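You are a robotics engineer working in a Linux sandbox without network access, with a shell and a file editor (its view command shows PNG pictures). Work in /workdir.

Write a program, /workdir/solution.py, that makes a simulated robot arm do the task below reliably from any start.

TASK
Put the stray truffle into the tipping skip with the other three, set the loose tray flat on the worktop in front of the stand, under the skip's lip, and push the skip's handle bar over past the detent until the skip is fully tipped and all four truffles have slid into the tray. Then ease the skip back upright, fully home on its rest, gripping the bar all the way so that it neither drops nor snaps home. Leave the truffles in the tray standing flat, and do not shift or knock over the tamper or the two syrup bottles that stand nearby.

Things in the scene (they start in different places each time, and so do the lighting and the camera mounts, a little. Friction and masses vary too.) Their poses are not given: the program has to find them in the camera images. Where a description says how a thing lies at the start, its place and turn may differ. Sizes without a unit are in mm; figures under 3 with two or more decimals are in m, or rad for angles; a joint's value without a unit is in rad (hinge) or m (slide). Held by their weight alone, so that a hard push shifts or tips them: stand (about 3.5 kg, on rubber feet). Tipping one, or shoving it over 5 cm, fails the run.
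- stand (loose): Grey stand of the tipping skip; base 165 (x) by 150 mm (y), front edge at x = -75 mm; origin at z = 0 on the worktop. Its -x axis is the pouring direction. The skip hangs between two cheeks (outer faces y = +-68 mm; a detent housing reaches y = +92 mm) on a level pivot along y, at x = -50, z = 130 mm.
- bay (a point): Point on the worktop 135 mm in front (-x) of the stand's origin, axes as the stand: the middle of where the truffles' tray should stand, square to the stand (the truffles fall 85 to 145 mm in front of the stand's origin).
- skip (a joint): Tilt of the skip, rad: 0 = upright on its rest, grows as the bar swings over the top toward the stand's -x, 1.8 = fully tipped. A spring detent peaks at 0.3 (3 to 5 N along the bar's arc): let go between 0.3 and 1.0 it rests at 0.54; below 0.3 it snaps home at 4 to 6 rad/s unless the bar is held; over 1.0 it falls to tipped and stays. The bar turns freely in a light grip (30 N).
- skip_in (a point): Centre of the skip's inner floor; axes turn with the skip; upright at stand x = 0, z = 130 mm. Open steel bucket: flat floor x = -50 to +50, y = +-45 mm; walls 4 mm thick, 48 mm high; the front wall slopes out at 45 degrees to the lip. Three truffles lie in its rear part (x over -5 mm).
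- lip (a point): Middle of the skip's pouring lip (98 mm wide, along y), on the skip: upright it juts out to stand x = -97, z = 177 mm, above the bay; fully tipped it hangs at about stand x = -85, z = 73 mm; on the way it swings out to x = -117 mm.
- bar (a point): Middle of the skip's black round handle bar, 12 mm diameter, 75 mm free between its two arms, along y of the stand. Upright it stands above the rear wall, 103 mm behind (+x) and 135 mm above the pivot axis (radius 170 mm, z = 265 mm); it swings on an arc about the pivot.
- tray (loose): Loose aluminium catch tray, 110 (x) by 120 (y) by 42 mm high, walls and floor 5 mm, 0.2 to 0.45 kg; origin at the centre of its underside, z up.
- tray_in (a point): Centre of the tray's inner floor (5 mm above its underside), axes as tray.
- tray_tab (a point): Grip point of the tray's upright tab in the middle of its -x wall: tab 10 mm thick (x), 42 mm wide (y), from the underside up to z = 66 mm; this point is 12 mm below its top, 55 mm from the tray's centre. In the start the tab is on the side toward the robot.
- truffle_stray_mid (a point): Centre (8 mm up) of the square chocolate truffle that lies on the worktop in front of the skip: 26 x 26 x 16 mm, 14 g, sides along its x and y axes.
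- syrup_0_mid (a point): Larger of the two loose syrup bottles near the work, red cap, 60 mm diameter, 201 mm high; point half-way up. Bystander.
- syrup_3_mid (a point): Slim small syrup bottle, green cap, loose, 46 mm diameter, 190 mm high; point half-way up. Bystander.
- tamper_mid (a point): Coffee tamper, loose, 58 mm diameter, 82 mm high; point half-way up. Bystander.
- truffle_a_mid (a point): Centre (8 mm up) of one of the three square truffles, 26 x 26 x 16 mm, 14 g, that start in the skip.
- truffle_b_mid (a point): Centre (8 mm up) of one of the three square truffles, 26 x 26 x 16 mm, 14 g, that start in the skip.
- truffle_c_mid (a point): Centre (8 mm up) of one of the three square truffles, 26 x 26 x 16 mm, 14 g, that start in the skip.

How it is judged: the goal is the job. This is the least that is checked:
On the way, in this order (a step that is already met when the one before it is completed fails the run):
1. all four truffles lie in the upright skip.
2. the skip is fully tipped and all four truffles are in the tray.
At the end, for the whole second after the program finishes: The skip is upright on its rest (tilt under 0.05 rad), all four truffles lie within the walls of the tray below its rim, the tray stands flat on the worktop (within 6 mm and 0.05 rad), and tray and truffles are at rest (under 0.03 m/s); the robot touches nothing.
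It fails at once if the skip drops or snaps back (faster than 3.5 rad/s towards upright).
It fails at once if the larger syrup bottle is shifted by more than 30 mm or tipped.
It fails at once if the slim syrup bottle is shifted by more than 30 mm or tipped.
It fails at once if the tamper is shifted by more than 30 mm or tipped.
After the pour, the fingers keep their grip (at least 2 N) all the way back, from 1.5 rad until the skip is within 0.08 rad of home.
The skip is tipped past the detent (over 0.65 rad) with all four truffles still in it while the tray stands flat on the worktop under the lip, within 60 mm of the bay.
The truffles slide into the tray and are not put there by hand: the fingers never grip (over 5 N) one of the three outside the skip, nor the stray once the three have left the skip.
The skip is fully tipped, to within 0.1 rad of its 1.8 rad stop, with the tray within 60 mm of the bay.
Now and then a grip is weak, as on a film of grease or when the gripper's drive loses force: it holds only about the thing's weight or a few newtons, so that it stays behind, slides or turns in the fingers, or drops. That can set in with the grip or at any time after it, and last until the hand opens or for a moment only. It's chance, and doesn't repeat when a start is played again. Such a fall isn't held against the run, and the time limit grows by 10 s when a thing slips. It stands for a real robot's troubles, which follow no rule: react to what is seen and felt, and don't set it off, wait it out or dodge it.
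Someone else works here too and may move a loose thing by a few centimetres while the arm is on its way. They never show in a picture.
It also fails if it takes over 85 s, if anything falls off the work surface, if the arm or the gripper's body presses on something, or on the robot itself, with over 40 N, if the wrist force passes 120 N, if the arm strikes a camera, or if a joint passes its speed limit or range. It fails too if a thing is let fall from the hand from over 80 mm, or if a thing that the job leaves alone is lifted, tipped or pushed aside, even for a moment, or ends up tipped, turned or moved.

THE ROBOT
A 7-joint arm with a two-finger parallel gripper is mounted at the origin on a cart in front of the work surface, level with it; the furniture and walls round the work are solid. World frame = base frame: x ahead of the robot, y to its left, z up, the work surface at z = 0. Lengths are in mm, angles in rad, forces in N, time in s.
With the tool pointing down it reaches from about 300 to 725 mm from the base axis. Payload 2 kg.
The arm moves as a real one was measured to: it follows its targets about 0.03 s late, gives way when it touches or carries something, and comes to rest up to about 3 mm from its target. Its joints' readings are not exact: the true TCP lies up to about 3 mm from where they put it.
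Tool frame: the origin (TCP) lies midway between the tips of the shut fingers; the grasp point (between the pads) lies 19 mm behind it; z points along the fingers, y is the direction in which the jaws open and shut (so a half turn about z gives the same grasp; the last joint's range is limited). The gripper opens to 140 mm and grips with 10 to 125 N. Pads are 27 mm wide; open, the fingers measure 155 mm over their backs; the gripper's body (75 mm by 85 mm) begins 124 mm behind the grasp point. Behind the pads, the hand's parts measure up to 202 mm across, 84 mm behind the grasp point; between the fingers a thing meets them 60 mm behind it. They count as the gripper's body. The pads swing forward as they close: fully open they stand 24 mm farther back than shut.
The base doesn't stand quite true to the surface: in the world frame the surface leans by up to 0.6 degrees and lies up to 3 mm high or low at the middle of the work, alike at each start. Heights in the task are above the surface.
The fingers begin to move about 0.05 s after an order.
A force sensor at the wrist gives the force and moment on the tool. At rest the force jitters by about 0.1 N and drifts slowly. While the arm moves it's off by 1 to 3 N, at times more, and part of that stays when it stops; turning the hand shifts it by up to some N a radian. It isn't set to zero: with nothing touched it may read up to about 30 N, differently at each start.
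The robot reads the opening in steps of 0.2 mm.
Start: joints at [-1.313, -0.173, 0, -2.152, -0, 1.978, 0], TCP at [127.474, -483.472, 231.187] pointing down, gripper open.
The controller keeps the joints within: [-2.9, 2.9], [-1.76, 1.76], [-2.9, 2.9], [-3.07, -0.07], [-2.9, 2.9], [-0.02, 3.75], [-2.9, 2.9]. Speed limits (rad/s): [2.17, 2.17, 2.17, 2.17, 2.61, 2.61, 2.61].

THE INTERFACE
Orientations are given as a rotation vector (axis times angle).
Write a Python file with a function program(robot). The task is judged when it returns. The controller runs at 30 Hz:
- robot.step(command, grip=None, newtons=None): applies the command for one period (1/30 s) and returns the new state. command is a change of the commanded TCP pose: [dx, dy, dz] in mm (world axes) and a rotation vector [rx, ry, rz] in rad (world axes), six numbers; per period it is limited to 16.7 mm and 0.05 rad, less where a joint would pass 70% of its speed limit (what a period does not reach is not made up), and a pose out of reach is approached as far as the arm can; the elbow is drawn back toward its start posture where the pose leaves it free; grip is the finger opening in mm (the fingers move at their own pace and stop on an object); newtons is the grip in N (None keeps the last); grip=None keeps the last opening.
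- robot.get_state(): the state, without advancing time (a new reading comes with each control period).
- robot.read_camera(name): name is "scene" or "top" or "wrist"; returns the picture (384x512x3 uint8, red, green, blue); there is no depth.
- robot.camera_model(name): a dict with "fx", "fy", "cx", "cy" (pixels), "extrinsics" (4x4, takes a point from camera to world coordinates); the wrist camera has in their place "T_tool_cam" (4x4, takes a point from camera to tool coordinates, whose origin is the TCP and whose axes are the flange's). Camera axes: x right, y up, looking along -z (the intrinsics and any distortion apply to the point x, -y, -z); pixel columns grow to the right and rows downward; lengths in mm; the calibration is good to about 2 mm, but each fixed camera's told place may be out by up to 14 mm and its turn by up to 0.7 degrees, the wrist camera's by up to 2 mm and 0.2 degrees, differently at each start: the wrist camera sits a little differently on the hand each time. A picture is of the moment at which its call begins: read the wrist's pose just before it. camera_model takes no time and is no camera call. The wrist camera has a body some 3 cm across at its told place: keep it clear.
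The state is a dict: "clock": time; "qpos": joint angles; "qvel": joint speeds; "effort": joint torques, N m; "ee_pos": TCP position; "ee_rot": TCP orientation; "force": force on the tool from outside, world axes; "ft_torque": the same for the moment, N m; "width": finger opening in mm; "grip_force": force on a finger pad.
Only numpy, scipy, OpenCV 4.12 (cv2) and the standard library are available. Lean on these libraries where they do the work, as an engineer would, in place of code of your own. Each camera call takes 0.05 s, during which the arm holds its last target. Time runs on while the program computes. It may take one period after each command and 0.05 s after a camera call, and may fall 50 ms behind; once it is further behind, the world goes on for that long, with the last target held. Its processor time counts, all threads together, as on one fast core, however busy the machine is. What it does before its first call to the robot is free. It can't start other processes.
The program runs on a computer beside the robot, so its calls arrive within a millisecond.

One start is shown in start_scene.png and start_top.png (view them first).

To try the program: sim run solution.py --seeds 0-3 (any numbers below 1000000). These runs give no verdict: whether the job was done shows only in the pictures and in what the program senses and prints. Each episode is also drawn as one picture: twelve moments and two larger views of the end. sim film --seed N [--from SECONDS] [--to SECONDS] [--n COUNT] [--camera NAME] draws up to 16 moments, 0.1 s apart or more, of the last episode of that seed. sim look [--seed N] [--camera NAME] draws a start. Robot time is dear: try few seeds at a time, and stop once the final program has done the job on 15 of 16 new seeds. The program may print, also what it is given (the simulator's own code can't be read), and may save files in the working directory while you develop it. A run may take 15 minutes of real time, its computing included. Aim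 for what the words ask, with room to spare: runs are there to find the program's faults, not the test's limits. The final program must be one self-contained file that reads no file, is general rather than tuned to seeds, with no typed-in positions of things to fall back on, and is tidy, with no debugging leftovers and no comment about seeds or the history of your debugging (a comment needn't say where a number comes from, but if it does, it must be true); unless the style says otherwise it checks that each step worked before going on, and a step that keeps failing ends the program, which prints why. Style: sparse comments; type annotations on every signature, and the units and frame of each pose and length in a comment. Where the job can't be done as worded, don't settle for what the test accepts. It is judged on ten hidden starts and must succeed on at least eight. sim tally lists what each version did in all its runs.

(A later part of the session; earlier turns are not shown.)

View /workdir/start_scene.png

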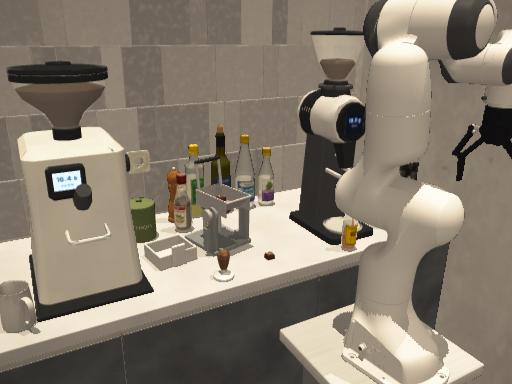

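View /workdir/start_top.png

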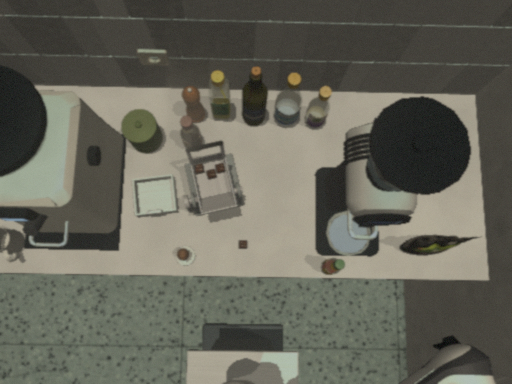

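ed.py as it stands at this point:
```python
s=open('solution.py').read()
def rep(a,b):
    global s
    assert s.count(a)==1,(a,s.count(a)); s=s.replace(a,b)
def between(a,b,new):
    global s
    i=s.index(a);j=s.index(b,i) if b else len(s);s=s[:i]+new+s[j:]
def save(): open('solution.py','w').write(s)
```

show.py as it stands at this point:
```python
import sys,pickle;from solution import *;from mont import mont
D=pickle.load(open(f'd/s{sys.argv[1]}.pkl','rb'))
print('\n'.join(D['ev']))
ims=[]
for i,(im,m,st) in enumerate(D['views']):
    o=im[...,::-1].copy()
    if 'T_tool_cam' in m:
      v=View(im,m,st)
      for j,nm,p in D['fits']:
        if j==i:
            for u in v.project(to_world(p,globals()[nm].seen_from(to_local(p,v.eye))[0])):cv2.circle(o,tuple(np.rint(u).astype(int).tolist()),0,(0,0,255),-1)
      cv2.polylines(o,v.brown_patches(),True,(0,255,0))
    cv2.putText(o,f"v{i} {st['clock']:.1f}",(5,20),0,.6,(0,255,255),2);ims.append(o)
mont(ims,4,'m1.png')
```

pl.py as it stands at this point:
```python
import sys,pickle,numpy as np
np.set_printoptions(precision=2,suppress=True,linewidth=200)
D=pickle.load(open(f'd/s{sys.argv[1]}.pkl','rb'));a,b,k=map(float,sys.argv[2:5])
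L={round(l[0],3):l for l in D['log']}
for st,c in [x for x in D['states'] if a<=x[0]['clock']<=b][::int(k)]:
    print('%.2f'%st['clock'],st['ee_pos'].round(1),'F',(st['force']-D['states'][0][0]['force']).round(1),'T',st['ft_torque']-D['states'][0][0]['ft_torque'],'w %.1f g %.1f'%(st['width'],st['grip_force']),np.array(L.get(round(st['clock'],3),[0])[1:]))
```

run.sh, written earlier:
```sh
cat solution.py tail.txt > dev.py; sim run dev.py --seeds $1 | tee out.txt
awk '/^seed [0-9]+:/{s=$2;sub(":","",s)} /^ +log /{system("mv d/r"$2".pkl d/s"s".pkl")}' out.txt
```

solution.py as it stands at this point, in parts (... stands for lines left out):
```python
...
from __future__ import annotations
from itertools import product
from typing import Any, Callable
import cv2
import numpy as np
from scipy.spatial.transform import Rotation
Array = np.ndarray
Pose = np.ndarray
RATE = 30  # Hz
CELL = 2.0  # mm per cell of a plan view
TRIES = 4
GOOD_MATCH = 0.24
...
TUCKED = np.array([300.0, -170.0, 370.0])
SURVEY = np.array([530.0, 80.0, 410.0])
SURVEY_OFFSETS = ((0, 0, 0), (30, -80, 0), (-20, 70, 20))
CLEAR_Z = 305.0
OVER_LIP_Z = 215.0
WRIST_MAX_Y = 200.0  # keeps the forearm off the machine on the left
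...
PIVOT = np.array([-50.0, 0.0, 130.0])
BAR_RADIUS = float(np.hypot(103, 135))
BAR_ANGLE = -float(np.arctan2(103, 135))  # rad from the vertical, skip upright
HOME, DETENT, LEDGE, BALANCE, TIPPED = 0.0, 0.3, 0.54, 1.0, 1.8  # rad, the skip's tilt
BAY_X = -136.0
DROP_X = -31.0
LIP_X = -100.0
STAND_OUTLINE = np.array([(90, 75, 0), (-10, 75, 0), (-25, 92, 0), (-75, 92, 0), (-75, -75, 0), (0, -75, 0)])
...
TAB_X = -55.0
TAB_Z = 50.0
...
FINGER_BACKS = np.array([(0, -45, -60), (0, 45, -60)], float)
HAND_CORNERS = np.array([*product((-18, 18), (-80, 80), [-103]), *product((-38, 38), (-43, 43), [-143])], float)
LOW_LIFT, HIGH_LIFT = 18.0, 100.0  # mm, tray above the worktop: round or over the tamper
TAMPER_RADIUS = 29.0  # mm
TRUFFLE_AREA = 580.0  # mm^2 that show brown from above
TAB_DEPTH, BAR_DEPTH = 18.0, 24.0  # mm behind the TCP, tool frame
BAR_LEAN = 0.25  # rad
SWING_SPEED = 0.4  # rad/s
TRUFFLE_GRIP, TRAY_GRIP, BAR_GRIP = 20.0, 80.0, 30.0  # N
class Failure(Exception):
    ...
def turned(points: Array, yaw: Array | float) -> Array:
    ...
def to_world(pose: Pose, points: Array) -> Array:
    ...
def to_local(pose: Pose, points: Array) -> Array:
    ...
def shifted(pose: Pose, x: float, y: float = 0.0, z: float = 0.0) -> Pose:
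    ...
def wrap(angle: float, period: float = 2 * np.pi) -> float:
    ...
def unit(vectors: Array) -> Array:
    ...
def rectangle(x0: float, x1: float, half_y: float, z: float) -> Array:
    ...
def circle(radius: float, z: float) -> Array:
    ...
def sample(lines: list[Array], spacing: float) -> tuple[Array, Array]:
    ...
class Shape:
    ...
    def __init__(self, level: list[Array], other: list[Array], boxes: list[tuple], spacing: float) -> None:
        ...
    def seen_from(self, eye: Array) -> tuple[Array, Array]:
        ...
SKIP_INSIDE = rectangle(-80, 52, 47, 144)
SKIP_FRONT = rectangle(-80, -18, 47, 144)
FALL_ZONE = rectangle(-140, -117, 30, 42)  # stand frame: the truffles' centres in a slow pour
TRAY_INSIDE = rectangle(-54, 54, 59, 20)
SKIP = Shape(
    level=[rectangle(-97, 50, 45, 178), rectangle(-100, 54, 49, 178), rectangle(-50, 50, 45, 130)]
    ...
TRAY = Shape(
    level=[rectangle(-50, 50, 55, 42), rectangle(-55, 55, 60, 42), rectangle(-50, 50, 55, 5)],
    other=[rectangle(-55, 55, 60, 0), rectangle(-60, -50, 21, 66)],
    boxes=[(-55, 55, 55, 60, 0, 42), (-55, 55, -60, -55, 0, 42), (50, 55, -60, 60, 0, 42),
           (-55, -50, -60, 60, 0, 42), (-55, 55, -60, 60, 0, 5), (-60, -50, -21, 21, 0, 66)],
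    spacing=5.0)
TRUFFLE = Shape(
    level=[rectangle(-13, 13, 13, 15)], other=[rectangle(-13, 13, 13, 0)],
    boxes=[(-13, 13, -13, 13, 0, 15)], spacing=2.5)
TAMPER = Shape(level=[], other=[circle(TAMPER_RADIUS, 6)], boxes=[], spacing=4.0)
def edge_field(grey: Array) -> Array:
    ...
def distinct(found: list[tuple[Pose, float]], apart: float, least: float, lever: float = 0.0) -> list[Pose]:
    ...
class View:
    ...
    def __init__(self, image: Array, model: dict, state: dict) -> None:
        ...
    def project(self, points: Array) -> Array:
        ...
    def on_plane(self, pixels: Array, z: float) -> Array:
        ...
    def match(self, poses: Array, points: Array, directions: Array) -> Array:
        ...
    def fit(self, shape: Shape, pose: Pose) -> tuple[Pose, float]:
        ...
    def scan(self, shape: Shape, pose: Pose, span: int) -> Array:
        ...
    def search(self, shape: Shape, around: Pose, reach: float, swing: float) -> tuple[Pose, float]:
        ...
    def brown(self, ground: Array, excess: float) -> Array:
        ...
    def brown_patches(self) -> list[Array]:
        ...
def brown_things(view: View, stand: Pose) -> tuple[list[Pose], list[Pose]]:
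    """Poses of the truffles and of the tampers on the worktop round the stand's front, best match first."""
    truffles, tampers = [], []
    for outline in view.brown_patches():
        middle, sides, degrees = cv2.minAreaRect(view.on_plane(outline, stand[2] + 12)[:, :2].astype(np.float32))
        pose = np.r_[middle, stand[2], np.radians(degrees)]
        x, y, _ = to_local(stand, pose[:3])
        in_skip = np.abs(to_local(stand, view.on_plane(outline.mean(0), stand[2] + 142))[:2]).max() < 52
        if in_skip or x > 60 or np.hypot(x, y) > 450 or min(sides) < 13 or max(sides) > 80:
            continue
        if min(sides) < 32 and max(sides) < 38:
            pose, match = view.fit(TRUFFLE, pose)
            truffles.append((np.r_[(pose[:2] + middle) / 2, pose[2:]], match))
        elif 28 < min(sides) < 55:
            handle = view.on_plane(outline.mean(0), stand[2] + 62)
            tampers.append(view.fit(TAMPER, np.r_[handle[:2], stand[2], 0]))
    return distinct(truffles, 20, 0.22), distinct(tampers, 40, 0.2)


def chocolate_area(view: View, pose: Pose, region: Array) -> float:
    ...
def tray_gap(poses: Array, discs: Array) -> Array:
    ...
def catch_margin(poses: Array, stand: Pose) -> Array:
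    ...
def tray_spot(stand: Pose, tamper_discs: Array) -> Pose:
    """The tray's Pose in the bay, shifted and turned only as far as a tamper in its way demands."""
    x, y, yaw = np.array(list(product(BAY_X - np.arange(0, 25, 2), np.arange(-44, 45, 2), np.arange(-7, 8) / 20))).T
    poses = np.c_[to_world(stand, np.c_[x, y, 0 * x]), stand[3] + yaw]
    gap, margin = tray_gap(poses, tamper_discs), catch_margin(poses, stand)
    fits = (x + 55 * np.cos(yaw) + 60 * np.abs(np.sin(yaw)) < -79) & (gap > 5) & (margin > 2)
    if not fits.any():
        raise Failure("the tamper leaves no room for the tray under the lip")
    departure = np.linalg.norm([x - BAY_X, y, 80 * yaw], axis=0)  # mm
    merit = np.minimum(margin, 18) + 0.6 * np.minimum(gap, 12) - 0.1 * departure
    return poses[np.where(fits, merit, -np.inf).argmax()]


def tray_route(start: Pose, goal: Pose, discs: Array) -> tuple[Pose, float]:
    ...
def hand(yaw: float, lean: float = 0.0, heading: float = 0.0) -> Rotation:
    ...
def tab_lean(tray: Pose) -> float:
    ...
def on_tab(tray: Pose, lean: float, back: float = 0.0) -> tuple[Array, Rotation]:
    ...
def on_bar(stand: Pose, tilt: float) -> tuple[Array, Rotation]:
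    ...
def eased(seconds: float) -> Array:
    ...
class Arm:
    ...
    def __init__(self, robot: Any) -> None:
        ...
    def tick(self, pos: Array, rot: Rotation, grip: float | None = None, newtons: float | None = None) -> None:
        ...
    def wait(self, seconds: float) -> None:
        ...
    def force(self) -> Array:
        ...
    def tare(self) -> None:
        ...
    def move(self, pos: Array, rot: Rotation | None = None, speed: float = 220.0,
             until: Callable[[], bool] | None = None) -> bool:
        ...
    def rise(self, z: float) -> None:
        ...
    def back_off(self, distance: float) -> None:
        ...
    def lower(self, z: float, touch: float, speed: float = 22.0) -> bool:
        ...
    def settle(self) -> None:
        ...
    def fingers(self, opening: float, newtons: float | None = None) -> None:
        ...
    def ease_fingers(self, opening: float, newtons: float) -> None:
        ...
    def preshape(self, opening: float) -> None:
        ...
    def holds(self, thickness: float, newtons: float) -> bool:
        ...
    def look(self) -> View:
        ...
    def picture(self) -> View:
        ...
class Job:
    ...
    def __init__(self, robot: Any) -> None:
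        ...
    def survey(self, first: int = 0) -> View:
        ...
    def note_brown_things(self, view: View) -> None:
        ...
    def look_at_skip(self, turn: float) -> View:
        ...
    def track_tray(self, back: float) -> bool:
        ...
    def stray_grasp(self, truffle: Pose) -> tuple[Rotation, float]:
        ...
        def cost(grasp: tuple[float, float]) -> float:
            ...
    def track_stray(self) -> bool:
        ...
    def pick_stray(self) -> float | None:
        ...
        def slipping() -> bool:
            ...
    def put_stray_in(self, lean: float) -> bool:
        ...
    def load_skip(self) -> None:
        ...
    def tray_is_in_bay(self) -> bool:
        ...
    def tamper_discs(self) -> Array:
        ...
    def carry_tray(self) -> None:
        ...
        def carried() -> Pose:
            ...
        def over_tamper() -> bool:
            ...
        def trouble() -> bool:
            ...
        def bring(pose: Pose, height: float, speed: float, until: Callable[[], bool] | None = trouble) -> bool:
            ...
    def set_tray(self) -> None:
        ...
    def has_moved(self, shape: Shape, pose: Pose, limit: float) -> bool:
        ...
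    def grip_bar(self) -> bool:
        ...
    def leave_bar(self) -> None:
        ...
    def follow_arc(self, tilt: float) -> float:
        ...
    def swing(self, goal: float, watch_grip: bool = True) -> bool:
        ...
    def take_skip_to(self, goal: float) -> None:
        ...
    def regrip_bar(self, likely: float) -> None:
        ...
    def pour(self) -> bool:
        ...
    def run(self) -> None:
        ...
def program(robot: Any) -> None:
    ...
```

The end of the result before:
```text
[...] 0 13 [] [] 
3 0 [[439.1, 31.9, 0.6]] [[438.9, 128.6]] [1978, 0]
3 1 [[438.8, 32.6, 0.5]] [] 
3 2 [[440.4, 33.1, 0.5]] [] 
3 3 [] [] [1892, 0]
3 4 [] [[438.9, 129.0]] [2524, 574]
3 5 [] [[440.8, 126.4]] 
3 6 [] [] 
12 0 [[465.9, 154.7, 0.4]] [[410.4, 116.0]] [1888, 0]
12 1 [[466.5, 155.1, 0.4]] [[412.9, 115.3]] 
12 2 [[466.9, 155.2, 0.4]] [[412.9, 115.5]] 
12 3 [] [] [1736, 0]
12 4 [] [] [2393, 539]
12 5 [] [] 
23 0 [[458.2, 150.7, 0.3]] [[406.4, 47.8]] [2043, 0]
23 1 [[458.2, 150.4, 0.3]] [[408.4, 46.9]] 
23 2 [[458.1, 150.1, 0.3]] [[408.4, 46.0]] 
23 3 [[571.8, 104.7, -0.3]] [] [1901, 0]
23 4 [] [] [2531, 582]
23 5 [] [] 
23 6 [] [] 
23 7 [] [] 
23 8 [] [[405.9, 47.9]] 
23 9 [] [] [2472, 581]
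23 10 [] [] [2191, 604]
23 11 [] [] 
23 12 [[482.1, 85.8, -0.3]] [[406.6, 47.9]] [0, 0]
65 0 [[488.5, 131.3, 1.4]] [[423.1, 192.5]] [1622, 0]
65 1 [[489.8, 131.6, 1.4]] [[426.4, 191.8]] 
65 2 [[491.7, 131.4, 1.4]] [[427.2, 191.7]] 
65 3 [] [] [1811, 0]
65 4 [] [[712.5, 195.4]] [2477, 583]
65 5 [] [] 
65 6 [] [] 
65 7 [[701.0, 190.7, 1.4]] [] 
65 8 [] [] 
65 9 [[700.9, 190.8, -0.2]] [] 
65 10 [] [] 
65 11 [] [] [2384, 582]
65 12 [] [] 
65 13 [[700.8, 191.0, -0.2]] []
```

```bash
cd /workdir; python3 - <<'E'
from ed import *
rep("        x, y, _ = to_local(stand, pose[:3])\n        in_skip","        from_bay = np.linalg.norm((pose - shifted(stand, BAY_X))[:2])  # mm\n        in_skip")
rep("x > 60 or np.hypot(x, y) > 450","pose[0] > stand[0] - 45 or from_bay > 400")
rep("and max(sides) < 38:","and max(sides) < 38 and from_bay < 200:")
rep("BAY_X - np.arange(0, 25, 2)","BAY_X - np.arange(-2, 25, 2)")
rep("< -79)","< -78.5)")
save()
E
for s in 3 12 65 62; do bash run.sh $s; done; python3 summ.py 3 12 65 62
```

View /workdir/m2.png

```text
seed 3: ran (60.42 s, 1.13 s of it while the program computed)
  peaks (forces smoothed over 0.04 s; joint_speed as a share of its limit): {'wrist_N': 8.0, 'joint_speed': 0.67}; upsets: ['tray was moved 25 mm at 5.1 s']
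  printed:
    The stray truffle is not yet seen in the skip; looking again.
    Done: the truffles are in the tray and the skip is home.
    log 40059136
seed 3 drawn, picture: /workdir/pics/film_10_3.png
1 run
seed 12: ran (90.57 s, 1.73 s of it while the program computed)
  peaks (forces smoothed over 0.04 s; joint_speed as a share of its limit): {'wrist_N': 11.59, 'joint_speed': 0.56}
  printed:
    The stray truffle is not yet seen in the skip; looking again.
    The stray truffle is not yet seen in the skip; looking again.
    The tray is not in the bay yet; looking again.
    The tray is not in the bay yet; looking again.
    The tray is not in the bay yet; looking again.
    The tray is not in the bay yet; looking again.
    Stopped: could not set the tray in the bay.
    log 13586080
seed 12 drawn, picture: /workdir/pics/film_11_12.png
1 run
seed 65: ran (51.94 s, 1.07 s of it while the program computed)
  peaks (forces smoothed over 0.04 s; joint_speed as a share of its limit): {'wrist_N': 28.95, 'joint_speed': 0.6}; upsets: ['tray was moved 23 mm at 6.2 s']
  printed:
    The stray truffle is not yet seen in the skip; looking again.
    The tray is not in the bay yet; looking again.
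    Stopped: the skip is jammed.
    log 37596165
seed 65 drawn, picture: /workdir/pics/film_12_65.png
1 run
seed 62: ran (52.96 s, 1.14 s of it while the program computed)
  peaks (forces smoothed over 0.04 s; joint_speed as a share of its limit): {'wrist_N': 9.24, 'joint_speed': 0.6}; upsets: ['tray was moved 25 mm at 17.2 s']
  printed:
    Done: the truffles are in the tray and the skip is home.
    log 29727442
seed 62 drawn, picture: /workdir/pics/film_13_62.png
1 run
3 stand moved 0.3 tamper moved [0.2] tray [-150.  -23.] 0.24 tilt -0.05..1.81 Ft 6.3 Fr 6.7 gmin 29 q4 -2.73 -1.54 q7 2.19 HIGH
     S.44 T.57 S.43 T.55 S.38 S.35 T.44 T.35 T.43 S.38 S.27 T.31 S.43 T.37 | area [1978, 574, 0, 2489]
12 stand moved 2.1 tamper moved [] tray [-158.  172.] -0.19  q4 -2.56 -1.44 q7 1.41 HIGH
     S.53 T.58 S.53 T.56 S.58 T.55 S.54 S.61 T.60 T.52 T.61 T.53 T.60 S.50 T.61 T.53 T.61 S.50 T.62 T.53 T.61 S.50 T.61 | area [1887, 539]
65 stand moved 2.9 tamper moved [] tray [-138.   -3.] -0.01 tilt 0.00..1.33 Ft 13.3 Fr 20.9 gmin 29 q4 -2.66 -1.48 q7 1.88 HIGH
     S.53 T.49 S.54 T.48 S.51 S.56 T.60 T.54 T.60 T.54 T.61 S.53 S.35 T.33 | area [1621, 579]
62 stand moved 1.1 tamper moved [0.3] tray [-139.   -1.] -0.01 tilt -0.05..1.81 Ft 7.7 Fr 9.0 gmin 29 q4 -2.64 -1.51 q7 2.27 
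     S.47 T.60 S.56 S.54 T.68 T.60 T.51 T.60 S.54 S.35 T.32 S.47 T.63 | area [1956, 557, 0, 2194]
```

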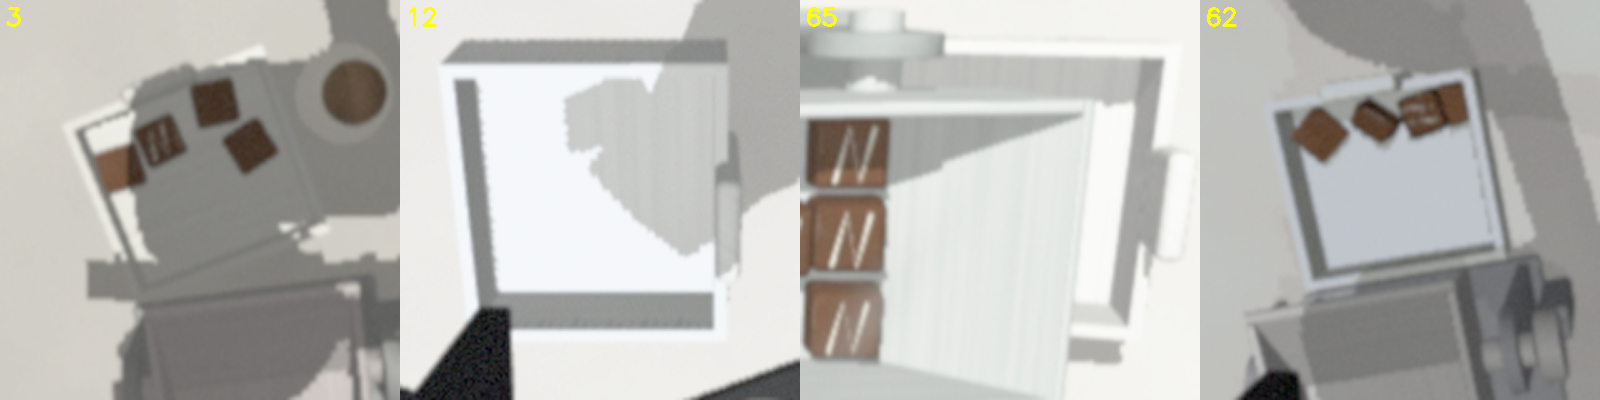

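```bash
cd /workdir; python3 show.py 3 | sed -n 3,10p; python3 pl.py 3 8.2 9 1;  python3 show.py 65 | grep -vE 'brown|SKIP'; python3 pl.py 65 47 52 4|tail -24; python3 show.py 12 | grep -vE 'SKIP' | head -44
```

```text
  3.8 brown_things ([([439.12,  31.93,   0.  ,   0.55])], [([438.95, 128.58,   0.  ,   0.04])])
  3.8 chocolate_area 1978.157338551859
  5.8 brown_things ([([438.83,  32.41,   0.  ,   0.52])], [])
  6.8 brown_things ([([440.26,  33.07,   0.  ,   0.52])], [])
  7.9 lower (True, ([439.95,  32.23,  -0.02]), ([-1.96, -0.53,  5.13]))
  8.4 fingers (0, 23.2, 19.6, ([ 0.04, -0.1 ,  0.68]))
  8.7 pick_stray (None, ([-196.5 ,  -26.01,    0.  ]))
  9.1 fingers (56, 56.0, 0.0, ([ 0.18, -0.17, -0.74]))
8.22 [441.   32.    6.2] F [-0.3 -0.  -0.3] T [-0.13 -0.03 -0.04] w 37.8 g 0.0 []
8.26 [440.8  32.    6. ] F [-0.9  0.1 -0.3] T [-0.12  0.03 -0.02] w 29.4 g 0.0 []
8.29 [440.7  32.    5.9] F [-2.5 -0.1  4.8] T [-0.15  0.61 -0.02] w 23.2 g 20.1 []
8.32 [440.9  31.9   6.1] F [-0.1 -0.1 -0.2] T [-0.14 -0.04 -0.05] w 23.2 g 19.4 []
8.36 [440.8  31.9   6. ] F [-0.7  0.2  1.3] T [ 0.01  0.06 -0.03] w 23.2 g 19.7 []
8.39 [440.8  31.9   6. ] F [-0.5 -0.2  1.1] T [-0.11  0.02 -0.05] w 23.2 g 19.6 []
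8.43 [440.8  31.9   6. ] F [-0.4 -0.1  1.1] T [-0.11  0.01 -0.05] w 23.2 g 19.6 []
8.46 [440.8  31.9   6. ] F [-0.5 -0.1  1. ] T [-0.11  0.01 -0.04] w 23.2 g 19.6 []
8.49 [440.9  31.9   6.1] F [-1.  -0.   1.9] T [-0.07  0.21 -0.04] w 23.2 g 19.6 []
8.53 [441.2  31.9   6.5] F [-0.8  0.   1.3] T [-0.04  0.2  -0.04] w 23.2 g 19.4 []
8.56 [441.5  31.9   7.6] F [-0.6  0.2  0.7] T [-0.02  0.17 -0.03] w 22.9 g 19.4 []
8.59 [441.8  31.9   9.6] F [-0.7  0.3  0.3] T [ 0.01  0.17 -0.04] w 22.4 g 19.4 []
8.62 [442.2  31.8  13. ] F [-0.7  0.4 -0.1] T [ 0.01  0.15 -0.03] w 21.7 g 19.4 []
8.66 [442.9  31.7  18.2] F [ 0.   0.5 -2. ] T [-0.16 -0.04 -0.05] w 15.4 g 0.0 []
8.69 [443.4  31.7  24.5] F [0.5 0.4 1.3] T [-0.09 -0.1  -0.05] w 3.0 g 0.0 []
8.72 [443.2  31.6  29.9] F [0.7 0.  2.6] T [-0.13 -0.1  -0.04] w 3.2 g 0.0 []
8.76 [442.4  31.5  33.3] F [-0.6  0.   3.4] T [-0.12  0.01 -0.04] w 11.0 g 0.0 []
8.79 [441.5  31.5  34.4] F [-0.6 -0.   3.2] T [-0.12  0.04 -0.04] w 19.2 g 0.0 []
8.82 [440.5  31.5  33.5] F [-0.8  0.   1.6] T [-0.12 -0.01 -0.04] w 27.4 g 0.0 []
8.86 [439.5  31.5  31.5] F [-0.9 -0.1  0.2] T [-0.12  0.09 -0.05] w 35.9 g 0.0 []
8.89 [438.8  31.5  29.2] F [-0.8 -0.1 -0.9] T [-0.12  0.12 -0.04] w 44.1 g 0.0 []
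8.93 [438.8  31.5  27.3] F [-0.7 -0.3 -1.3] T [-0.13  0.09 -0.03] w 52.5 g 0.0 []
8.96 [439.2  31.5  26. ] F [-0.1 -0.1 -1.4] T [-0.14  0.03 -0.04] w 55.8 g 0.0 []
8.99 [439.7  31.4  25.6] F [ 0.  -0.1 -1.2] T [-0.14 -0.01 -0.04] w 56.0 g 0.0 []
  3.8 search v0 TRAY [591.54 273.63   0.    -0.46] 0.49
  3.8 chocolate_area 1621.6429247195565
  7.8 lower (True, ([491.39, 130.07,  -0.29]), ([-2.1 , -0.29,  4.94]))
  8.4 fingers (0, 23.2, 19.7, ([0.18, 0.03, 0.62]))
  9.0 pick_stray (None, ([-188.4 ,   75.25,    0.  ]))
  9.3 fingers (56, 56.0, 0.0, ([ 0.01, -0.12, -0.38]))
 11.6 search v3 TRAY [607.13 290.6    0.    -0.46] 0.48
 15.6 lower (True, ([490.36, 128.11,  -0.14]), ([-1.64, -0.18,  4.71]))
 16.1 fingers (0, 23.2, 19.6, ([-0.15,  0.12,  0.94]))
 17.2 pick_stray (0.0, ([-188.92,   72.24,    0.  ]))
 20.7 lower (True, ([632.78,  27.82, 135.12]), ([-0.89,  0.14,  2.92]))
 21.2 fingers (42, 42.1, 0.0, ([-0.03,  0.09,  0.28]))
 23.5 chocolate_area 579.3111513295281
 25.1 search v8 TRAY [608.72 290.31   0.    -0.45] 0.60
 25.7 fingers (38, 38.1, 0.0, ([0.26, 0.1 , 0.16]))
 26.7 search v9 TRAY [610.11 290.74   0.    -0.45] 0.54
 26.7 tray_route (([505.04,  99.15,   0.  ,  -0.45]), 3.138669077150894)
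 28.2 fingers (0, 7.5, 80.2, ([ 0.09,  0.  , -0.47]))
 29.3 lower (True, ([562.92, 318.35,  33.82]), ([-0.89, -0.74,  2.75]))
 29.5 fingers (24, 23.9, 0.0, ([ 0.22, -0.13, -0.39]))
 31.3 search v10 TRAY [609.5  289.24   0.    -0.46] 0.60
 31.9 fingers (38, 38.1, 0.0, ([ 0.23, -0.22, -0.13]))
 32.9 search v11 TRAY [610.8  289.67   0.    -0.46] 0.54
 32.9 tray_route (([505.18,  98.93,   0.  ,  -0.46]), 3.3138789313300663)
 34.3 fingers (0, 7.5, 80.2, ([-0.1,  0.2, -1. ]))
 38.6 lower (True, ([477.89,  63.17,  33.77]), ([-1.13, -0.56,  3.58]))
 38.8 fingers (24, 23.9, 0.0, ([-0.06,  0.08, -0.75]))
 40.9 search v12 TRAY [531.02  46.01   0.    -0.2 ] 0.61
 43.6 fingers (45, 45.1, 0.0, ([-0.24,  0.1 ,  0.13]))
 44.8 has_moved False
 46.1 fingers (0, 10.2, 29.2, ([ 1.99, -0.38,  0.93]))
 48.4 swing ((0.54,), True, np.float64(0.5426469036541748))
 48.4 search v15 TRAY [529.05  46.67   0.    -0.2 ] 0.33
 48.4 has_moved False
47.42 [664.1  21.7 268.9] F [ 5.8 -1.  -6.6] T [-0.18 -0.81  0.17] w 10.0 g 29.1 [ 0.42 -6.59 -5.31  0.34  0.    0.  ]
47.56 [657.2  23.1 270.2] F [ 5.7 -0.9 -7. ] T [-0.14 -0.89  0.17] w 10.0 g 29.0 [ 0.46 -6.28 -6.18  0.65  0.    0.  ]
47.69 [653.1  23.8 271.1] F [ 5.7 -0.8 -6.3] T [-0.12 -0.78  0.18] w 10.0 g 29.1 [ 0.48 -6.08 -5.69  0.54  0.    0.  ]
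47.83 [650.1  24.4 271.6] F [ 6.1 -0.9 -6.5] T [-0.13 -0.87  0.18] w 10.0 g 29.1 [ 0.5  -6.36 -5.88  0.68  0.    0.  ]
47.96 [648.2  24.7 271.9] F [ 6.2 -0.9 -6.5] T [-0.16 -0.97  0.17] w 10.0 g 29.1 [ 0.51 -6.44 -5.86  0.66  0.    0.  ]
48.09 [646.7  24.9 272.1] F [ 6.7 -1.3 -6.6] T [-0.18 -1.03  0.19] w 10.0 g 29.1 [ 0.52 -6.87 -5.83  0.41  0.    0.  ]
48.23 [645.1  25.1 272.3] F [ 6.9 -1.4 -6.4] T [-0.21 -1.06  0.17] w 10.0 g 29.1 [ 0.53 -6.98 -5.92  0.34  0.    0.  ]
48.36 [643.4  25.5 272.8] F [ 6.2 -1.2 -6.4] T [-0.17 -0.8   0.17] w 10.0 g 29.1 [ 0.54 -6.35 -5.45  0.32  0.    0.  ]
48.54 [642.   25.7 273. ] F [ 6.6 -1.6 -5.9] T [-0.23 -1.02  0.15] w 10.0 g 29.1 [ 0.55 -6.42 -5.56  0.23  0.    0.  ]
48.67 [639.4  26.1 273.4] F [ 7.2 -1.6 -5.6] T [-0.29 -1.15  0.15] w 10.0 g 29.1 [ 0.57 -6.94 -5.38  0.17  0.    0.  ]
48.81 [633.7  27.2 274.2] F [ 7.5 -1.5 -5.9] T [-0.36 -1.31  0.14] w 10.0 g 29.1 [ 0.61 -7.1  -6.12  0.28  0.    0.  ]
48.94 [625.8  28.7 275.2] F [ 6.9 -2.2 -4.8] T [-0.4  -1.34  0.12] w 10.0 g 29.1 [ 0.66 -6.45 -5.29 -0.21  0.    0.  ]
49.08 [617.1  30.4 276.1] F [ 7.3 -2.1 -3.5] T [-0.47 -1.41  0.1 ] w 10.0 g 29.1 [ 0.72 -6.24 -4.42 -0.17  0.    0.  ]
49.21 [608.6  32.  276.4] F [ 7.1 -2.1 -2.2] T [-0.53 -1.64  0.1 ] w 10.0 g 29.2 [ 0.77 -6.3  -3.42 -0.15  0.    0.  ]
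49.34 [600.2  33.6 276.6] F [ 6.9 -1.7  0.3] T [-0.59 -1.67  0.08] w 10.0 g 29.3 [ 0.82 -6.39 -1.5  -0.43  0.    0.  ]
49.48 [592.1  35.2 276.3] F [ 6.4 -2.2  4.4] T [-0.72 -1.78  0.05] w 10.0 g 29.7 [ 0.88 -6.47  0.87 -0.53  0.    0.  ]
49.61 [583.6  36.9 275.9] F [ 5.8 -2.5  5.4] T [-0.76 -1.91  0.05] w 10.0 g 29.6 [ 0.93 -6.66  2.79 -1.05  0.    0.  ]
49.74 [575.9  38.4 275.1] F [ 5.8 -2.5  7.9] T [-0.87 -2.14  0.02] w 10.0 g 29.8 [ 0.98 -7.45  4.75 -0.82  0.    0.  ]
49.88 [567.6  40.  274.2] F [ 5.  -2.7 11.2] T [-0.93 -2.03 -0.01] w 10.0 g 30.0 [ 1.04 -8.47  7.94 -1.52  0.03  0.  ]
50.01 [559.8  41.5 272.8] F [ 4.4 -2.5 14.2] T [-1.05 -2.2  -0.04] w 10.0 g 30.2 [ 1.09 -9.43 10.19 -1.47  0.37  0.  ]
50.14 [550.9  43.3 270.6] F [ 3.1 -2.1 16. ] T [-0.99 -1.81 -0.02] w 10.0 g 30.6 [  1.14 -10.22  12.52  -1.13   1.28   0.  ]
50.27 [541.6  45.1 266.4] F [ 2.  -2.3 14. ] T [-0.78 -1.38 -0.  ] w 10.0 g 30.5 [ 1.2  -9.23 11.65 -1.49  2.35  0.  ]
50.41 [532.3  46.9 264. ] F [-0.2 -2.  19.5] T [-0.89 -1.03 -0.03] w 10.0 g 31.2 [ 1.25 -9.99 15.32 -1.74  3.47  0.  ]
50.54 [525.2  48.4 262. ] F [-2.3 -2.4 24.5] T [-1.11 -1.04 -0.11] w 10.0 g 31.6 [  1.3  -12.55  19.16  -2.11   4.     0.  ]
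  3.8 search v0 TRAY [516.33 255.87   0.    -0.39] 0.58
  3.8 brown_things ([([465.86, 154.67,   0.  ,   0.36])], [([410.44, 116.03,   0.  ,  -0.02])])
  3.8 chocolate_area 1887.5415472779368
  5.8 brown_things ([([466.48, 155.08,   0.  ,   0.36])], [([412.86, 115.37,   0.  ,  -0.09])])
  6.8 brown_things ([([466.87, 155.24,   0.  ,   0.37])], [([412.98, 115.49,   0.  ,  -0.09])])
  7.9 lower (True, ([466.53, 154.1 ,  -0.12]), ([-1.89, -0.61,  5.07]))
  8.4 fingers (0, 23.2, 19.7, ([-0.06,  0.05,  0.94]))
  9.0 pick_stray (None, ([-187.68,   67.97,    0.  ]))
  9.3 fingers (56, 56.0, 0.0, ([-0.02,  0.02, -0.13]))
 11.7 search v3 TRAY [516.26 256.21   0.    -0.39] 0.56
 11.7 brown_things ([([466.48, 153.19,   0.  ,   0.36])], [([410.73, 116.82,   0.  ,  -0.01])])
 13.6 brown_things ([([466.99, 153.58,   0.  ,   0.36])], [([412.84, 115.53,   0.  ,   0.05])])
 14.5 brown_things ([([467.36, 153.76,   0.  ,   0.35])], [([412.81, 115.48,   0.  ,   0.07])])
 15.6 lower (True, ([467.06, 152.86,  -0.09]), ([-1.36, -0.48,  4.76]))
 16.2 fingers (0, 23.2, 19.5, ([-0.03,  0.09,  0.69]))
 16.8 pick_stray (None, ([-187.06,   66.34,    0.  ]))
 17.1 fingers (56, 56.0, 0.0, ([ 0.05, -0.09, -0.03]))
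 19.6 search v6 TRAY [515.52 257.61   0.    -0.39] 0.55
 19.6 brown_things ([([466.73, 152.24,   0.  ,   0.34])], [([410.  , 118.32,   0.  ,  -0.03]), ([ 383.37, -249.78,    0.  ,   -0.04])])
 21.7 brown_things ([([467.24, 152.48,   0.  ,   0.34])], [([413.05, 115.49,   0.  ,  -0.03])])
 22.7 brown_things ([([467.13, 152.48,   0.  ,   0.34])], [([412.86, 115.5 ,   0.  ,  -0.06])])
 23.8 lower (True, ([466.87, 151.58,  -0.06]), ([-1.32, -0.44,  4.75]))
 24.3 fingers (0, 23.2, 19.6, ([0.02, 0.28, 0.85]))
 25.4 pick_stray (0.0, ([-187.39,   63.46,    0.  ]))
 28.9 lower (True, ([605.17,  53.87, 135.31]), ([-0.78, -0.04,  2.83]))
 29.4 fingers (42, 42.1, 0.0, ([0.06, 0.1 , 0.11]))
 31.7 chocolate_area 539.4043145441893
 33.3 search v11 TRAY [518.32 255.69   0.    -0.39] 0.60
 33.3 brown_things ([], [])
 33.9 fingers (38, 38.1, 0.0, ([ 0.43,  0.02, -0.06]))
 34.9 search v12 TRAY [519.12 255.49   0.    -0.39] 0.52
 34.9 brown_things ([], [])
 34.9 tray_route (([529.95, 217.32,   0.  ,  -0.39]), 12.061572438896942)
 34.9 tray_route (([495.79, 179.14,   0.  ,  -0.31]), 0.0)
 36.3 fingers (0, 7.5, 80.0, ([ 0.09,  0.19, -0.43]))
 42.9 lower (True, ([469.51, 277.48,  32.75]), ([-1.59, -1.16,  3.26]))
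 43.1 fingers (24, 23.9, 0.0, ([-0.19, -0.05, -0.35]))
 44.8 search v13 TRAY [519.08 254.19   0.    -0.4 ] 0.61
 44.8 brown_things ([], [])
 45.4 fingers (38, 38.1, 0.0, ([-0.29,  0.16, -0.34]))
 46.4 search v14 TRAY [519.89 254.22   0.    -0.39] 0.53
 46.4 brown_things ([], [])
 46.4 tray_route (([530.57, 216.3 ,   0.  ,  -0.39]), 12.042707917742693)
 46.4 tray_route (([496.25, 178.38,   0.  ,  -0.31]), 0.0)
```

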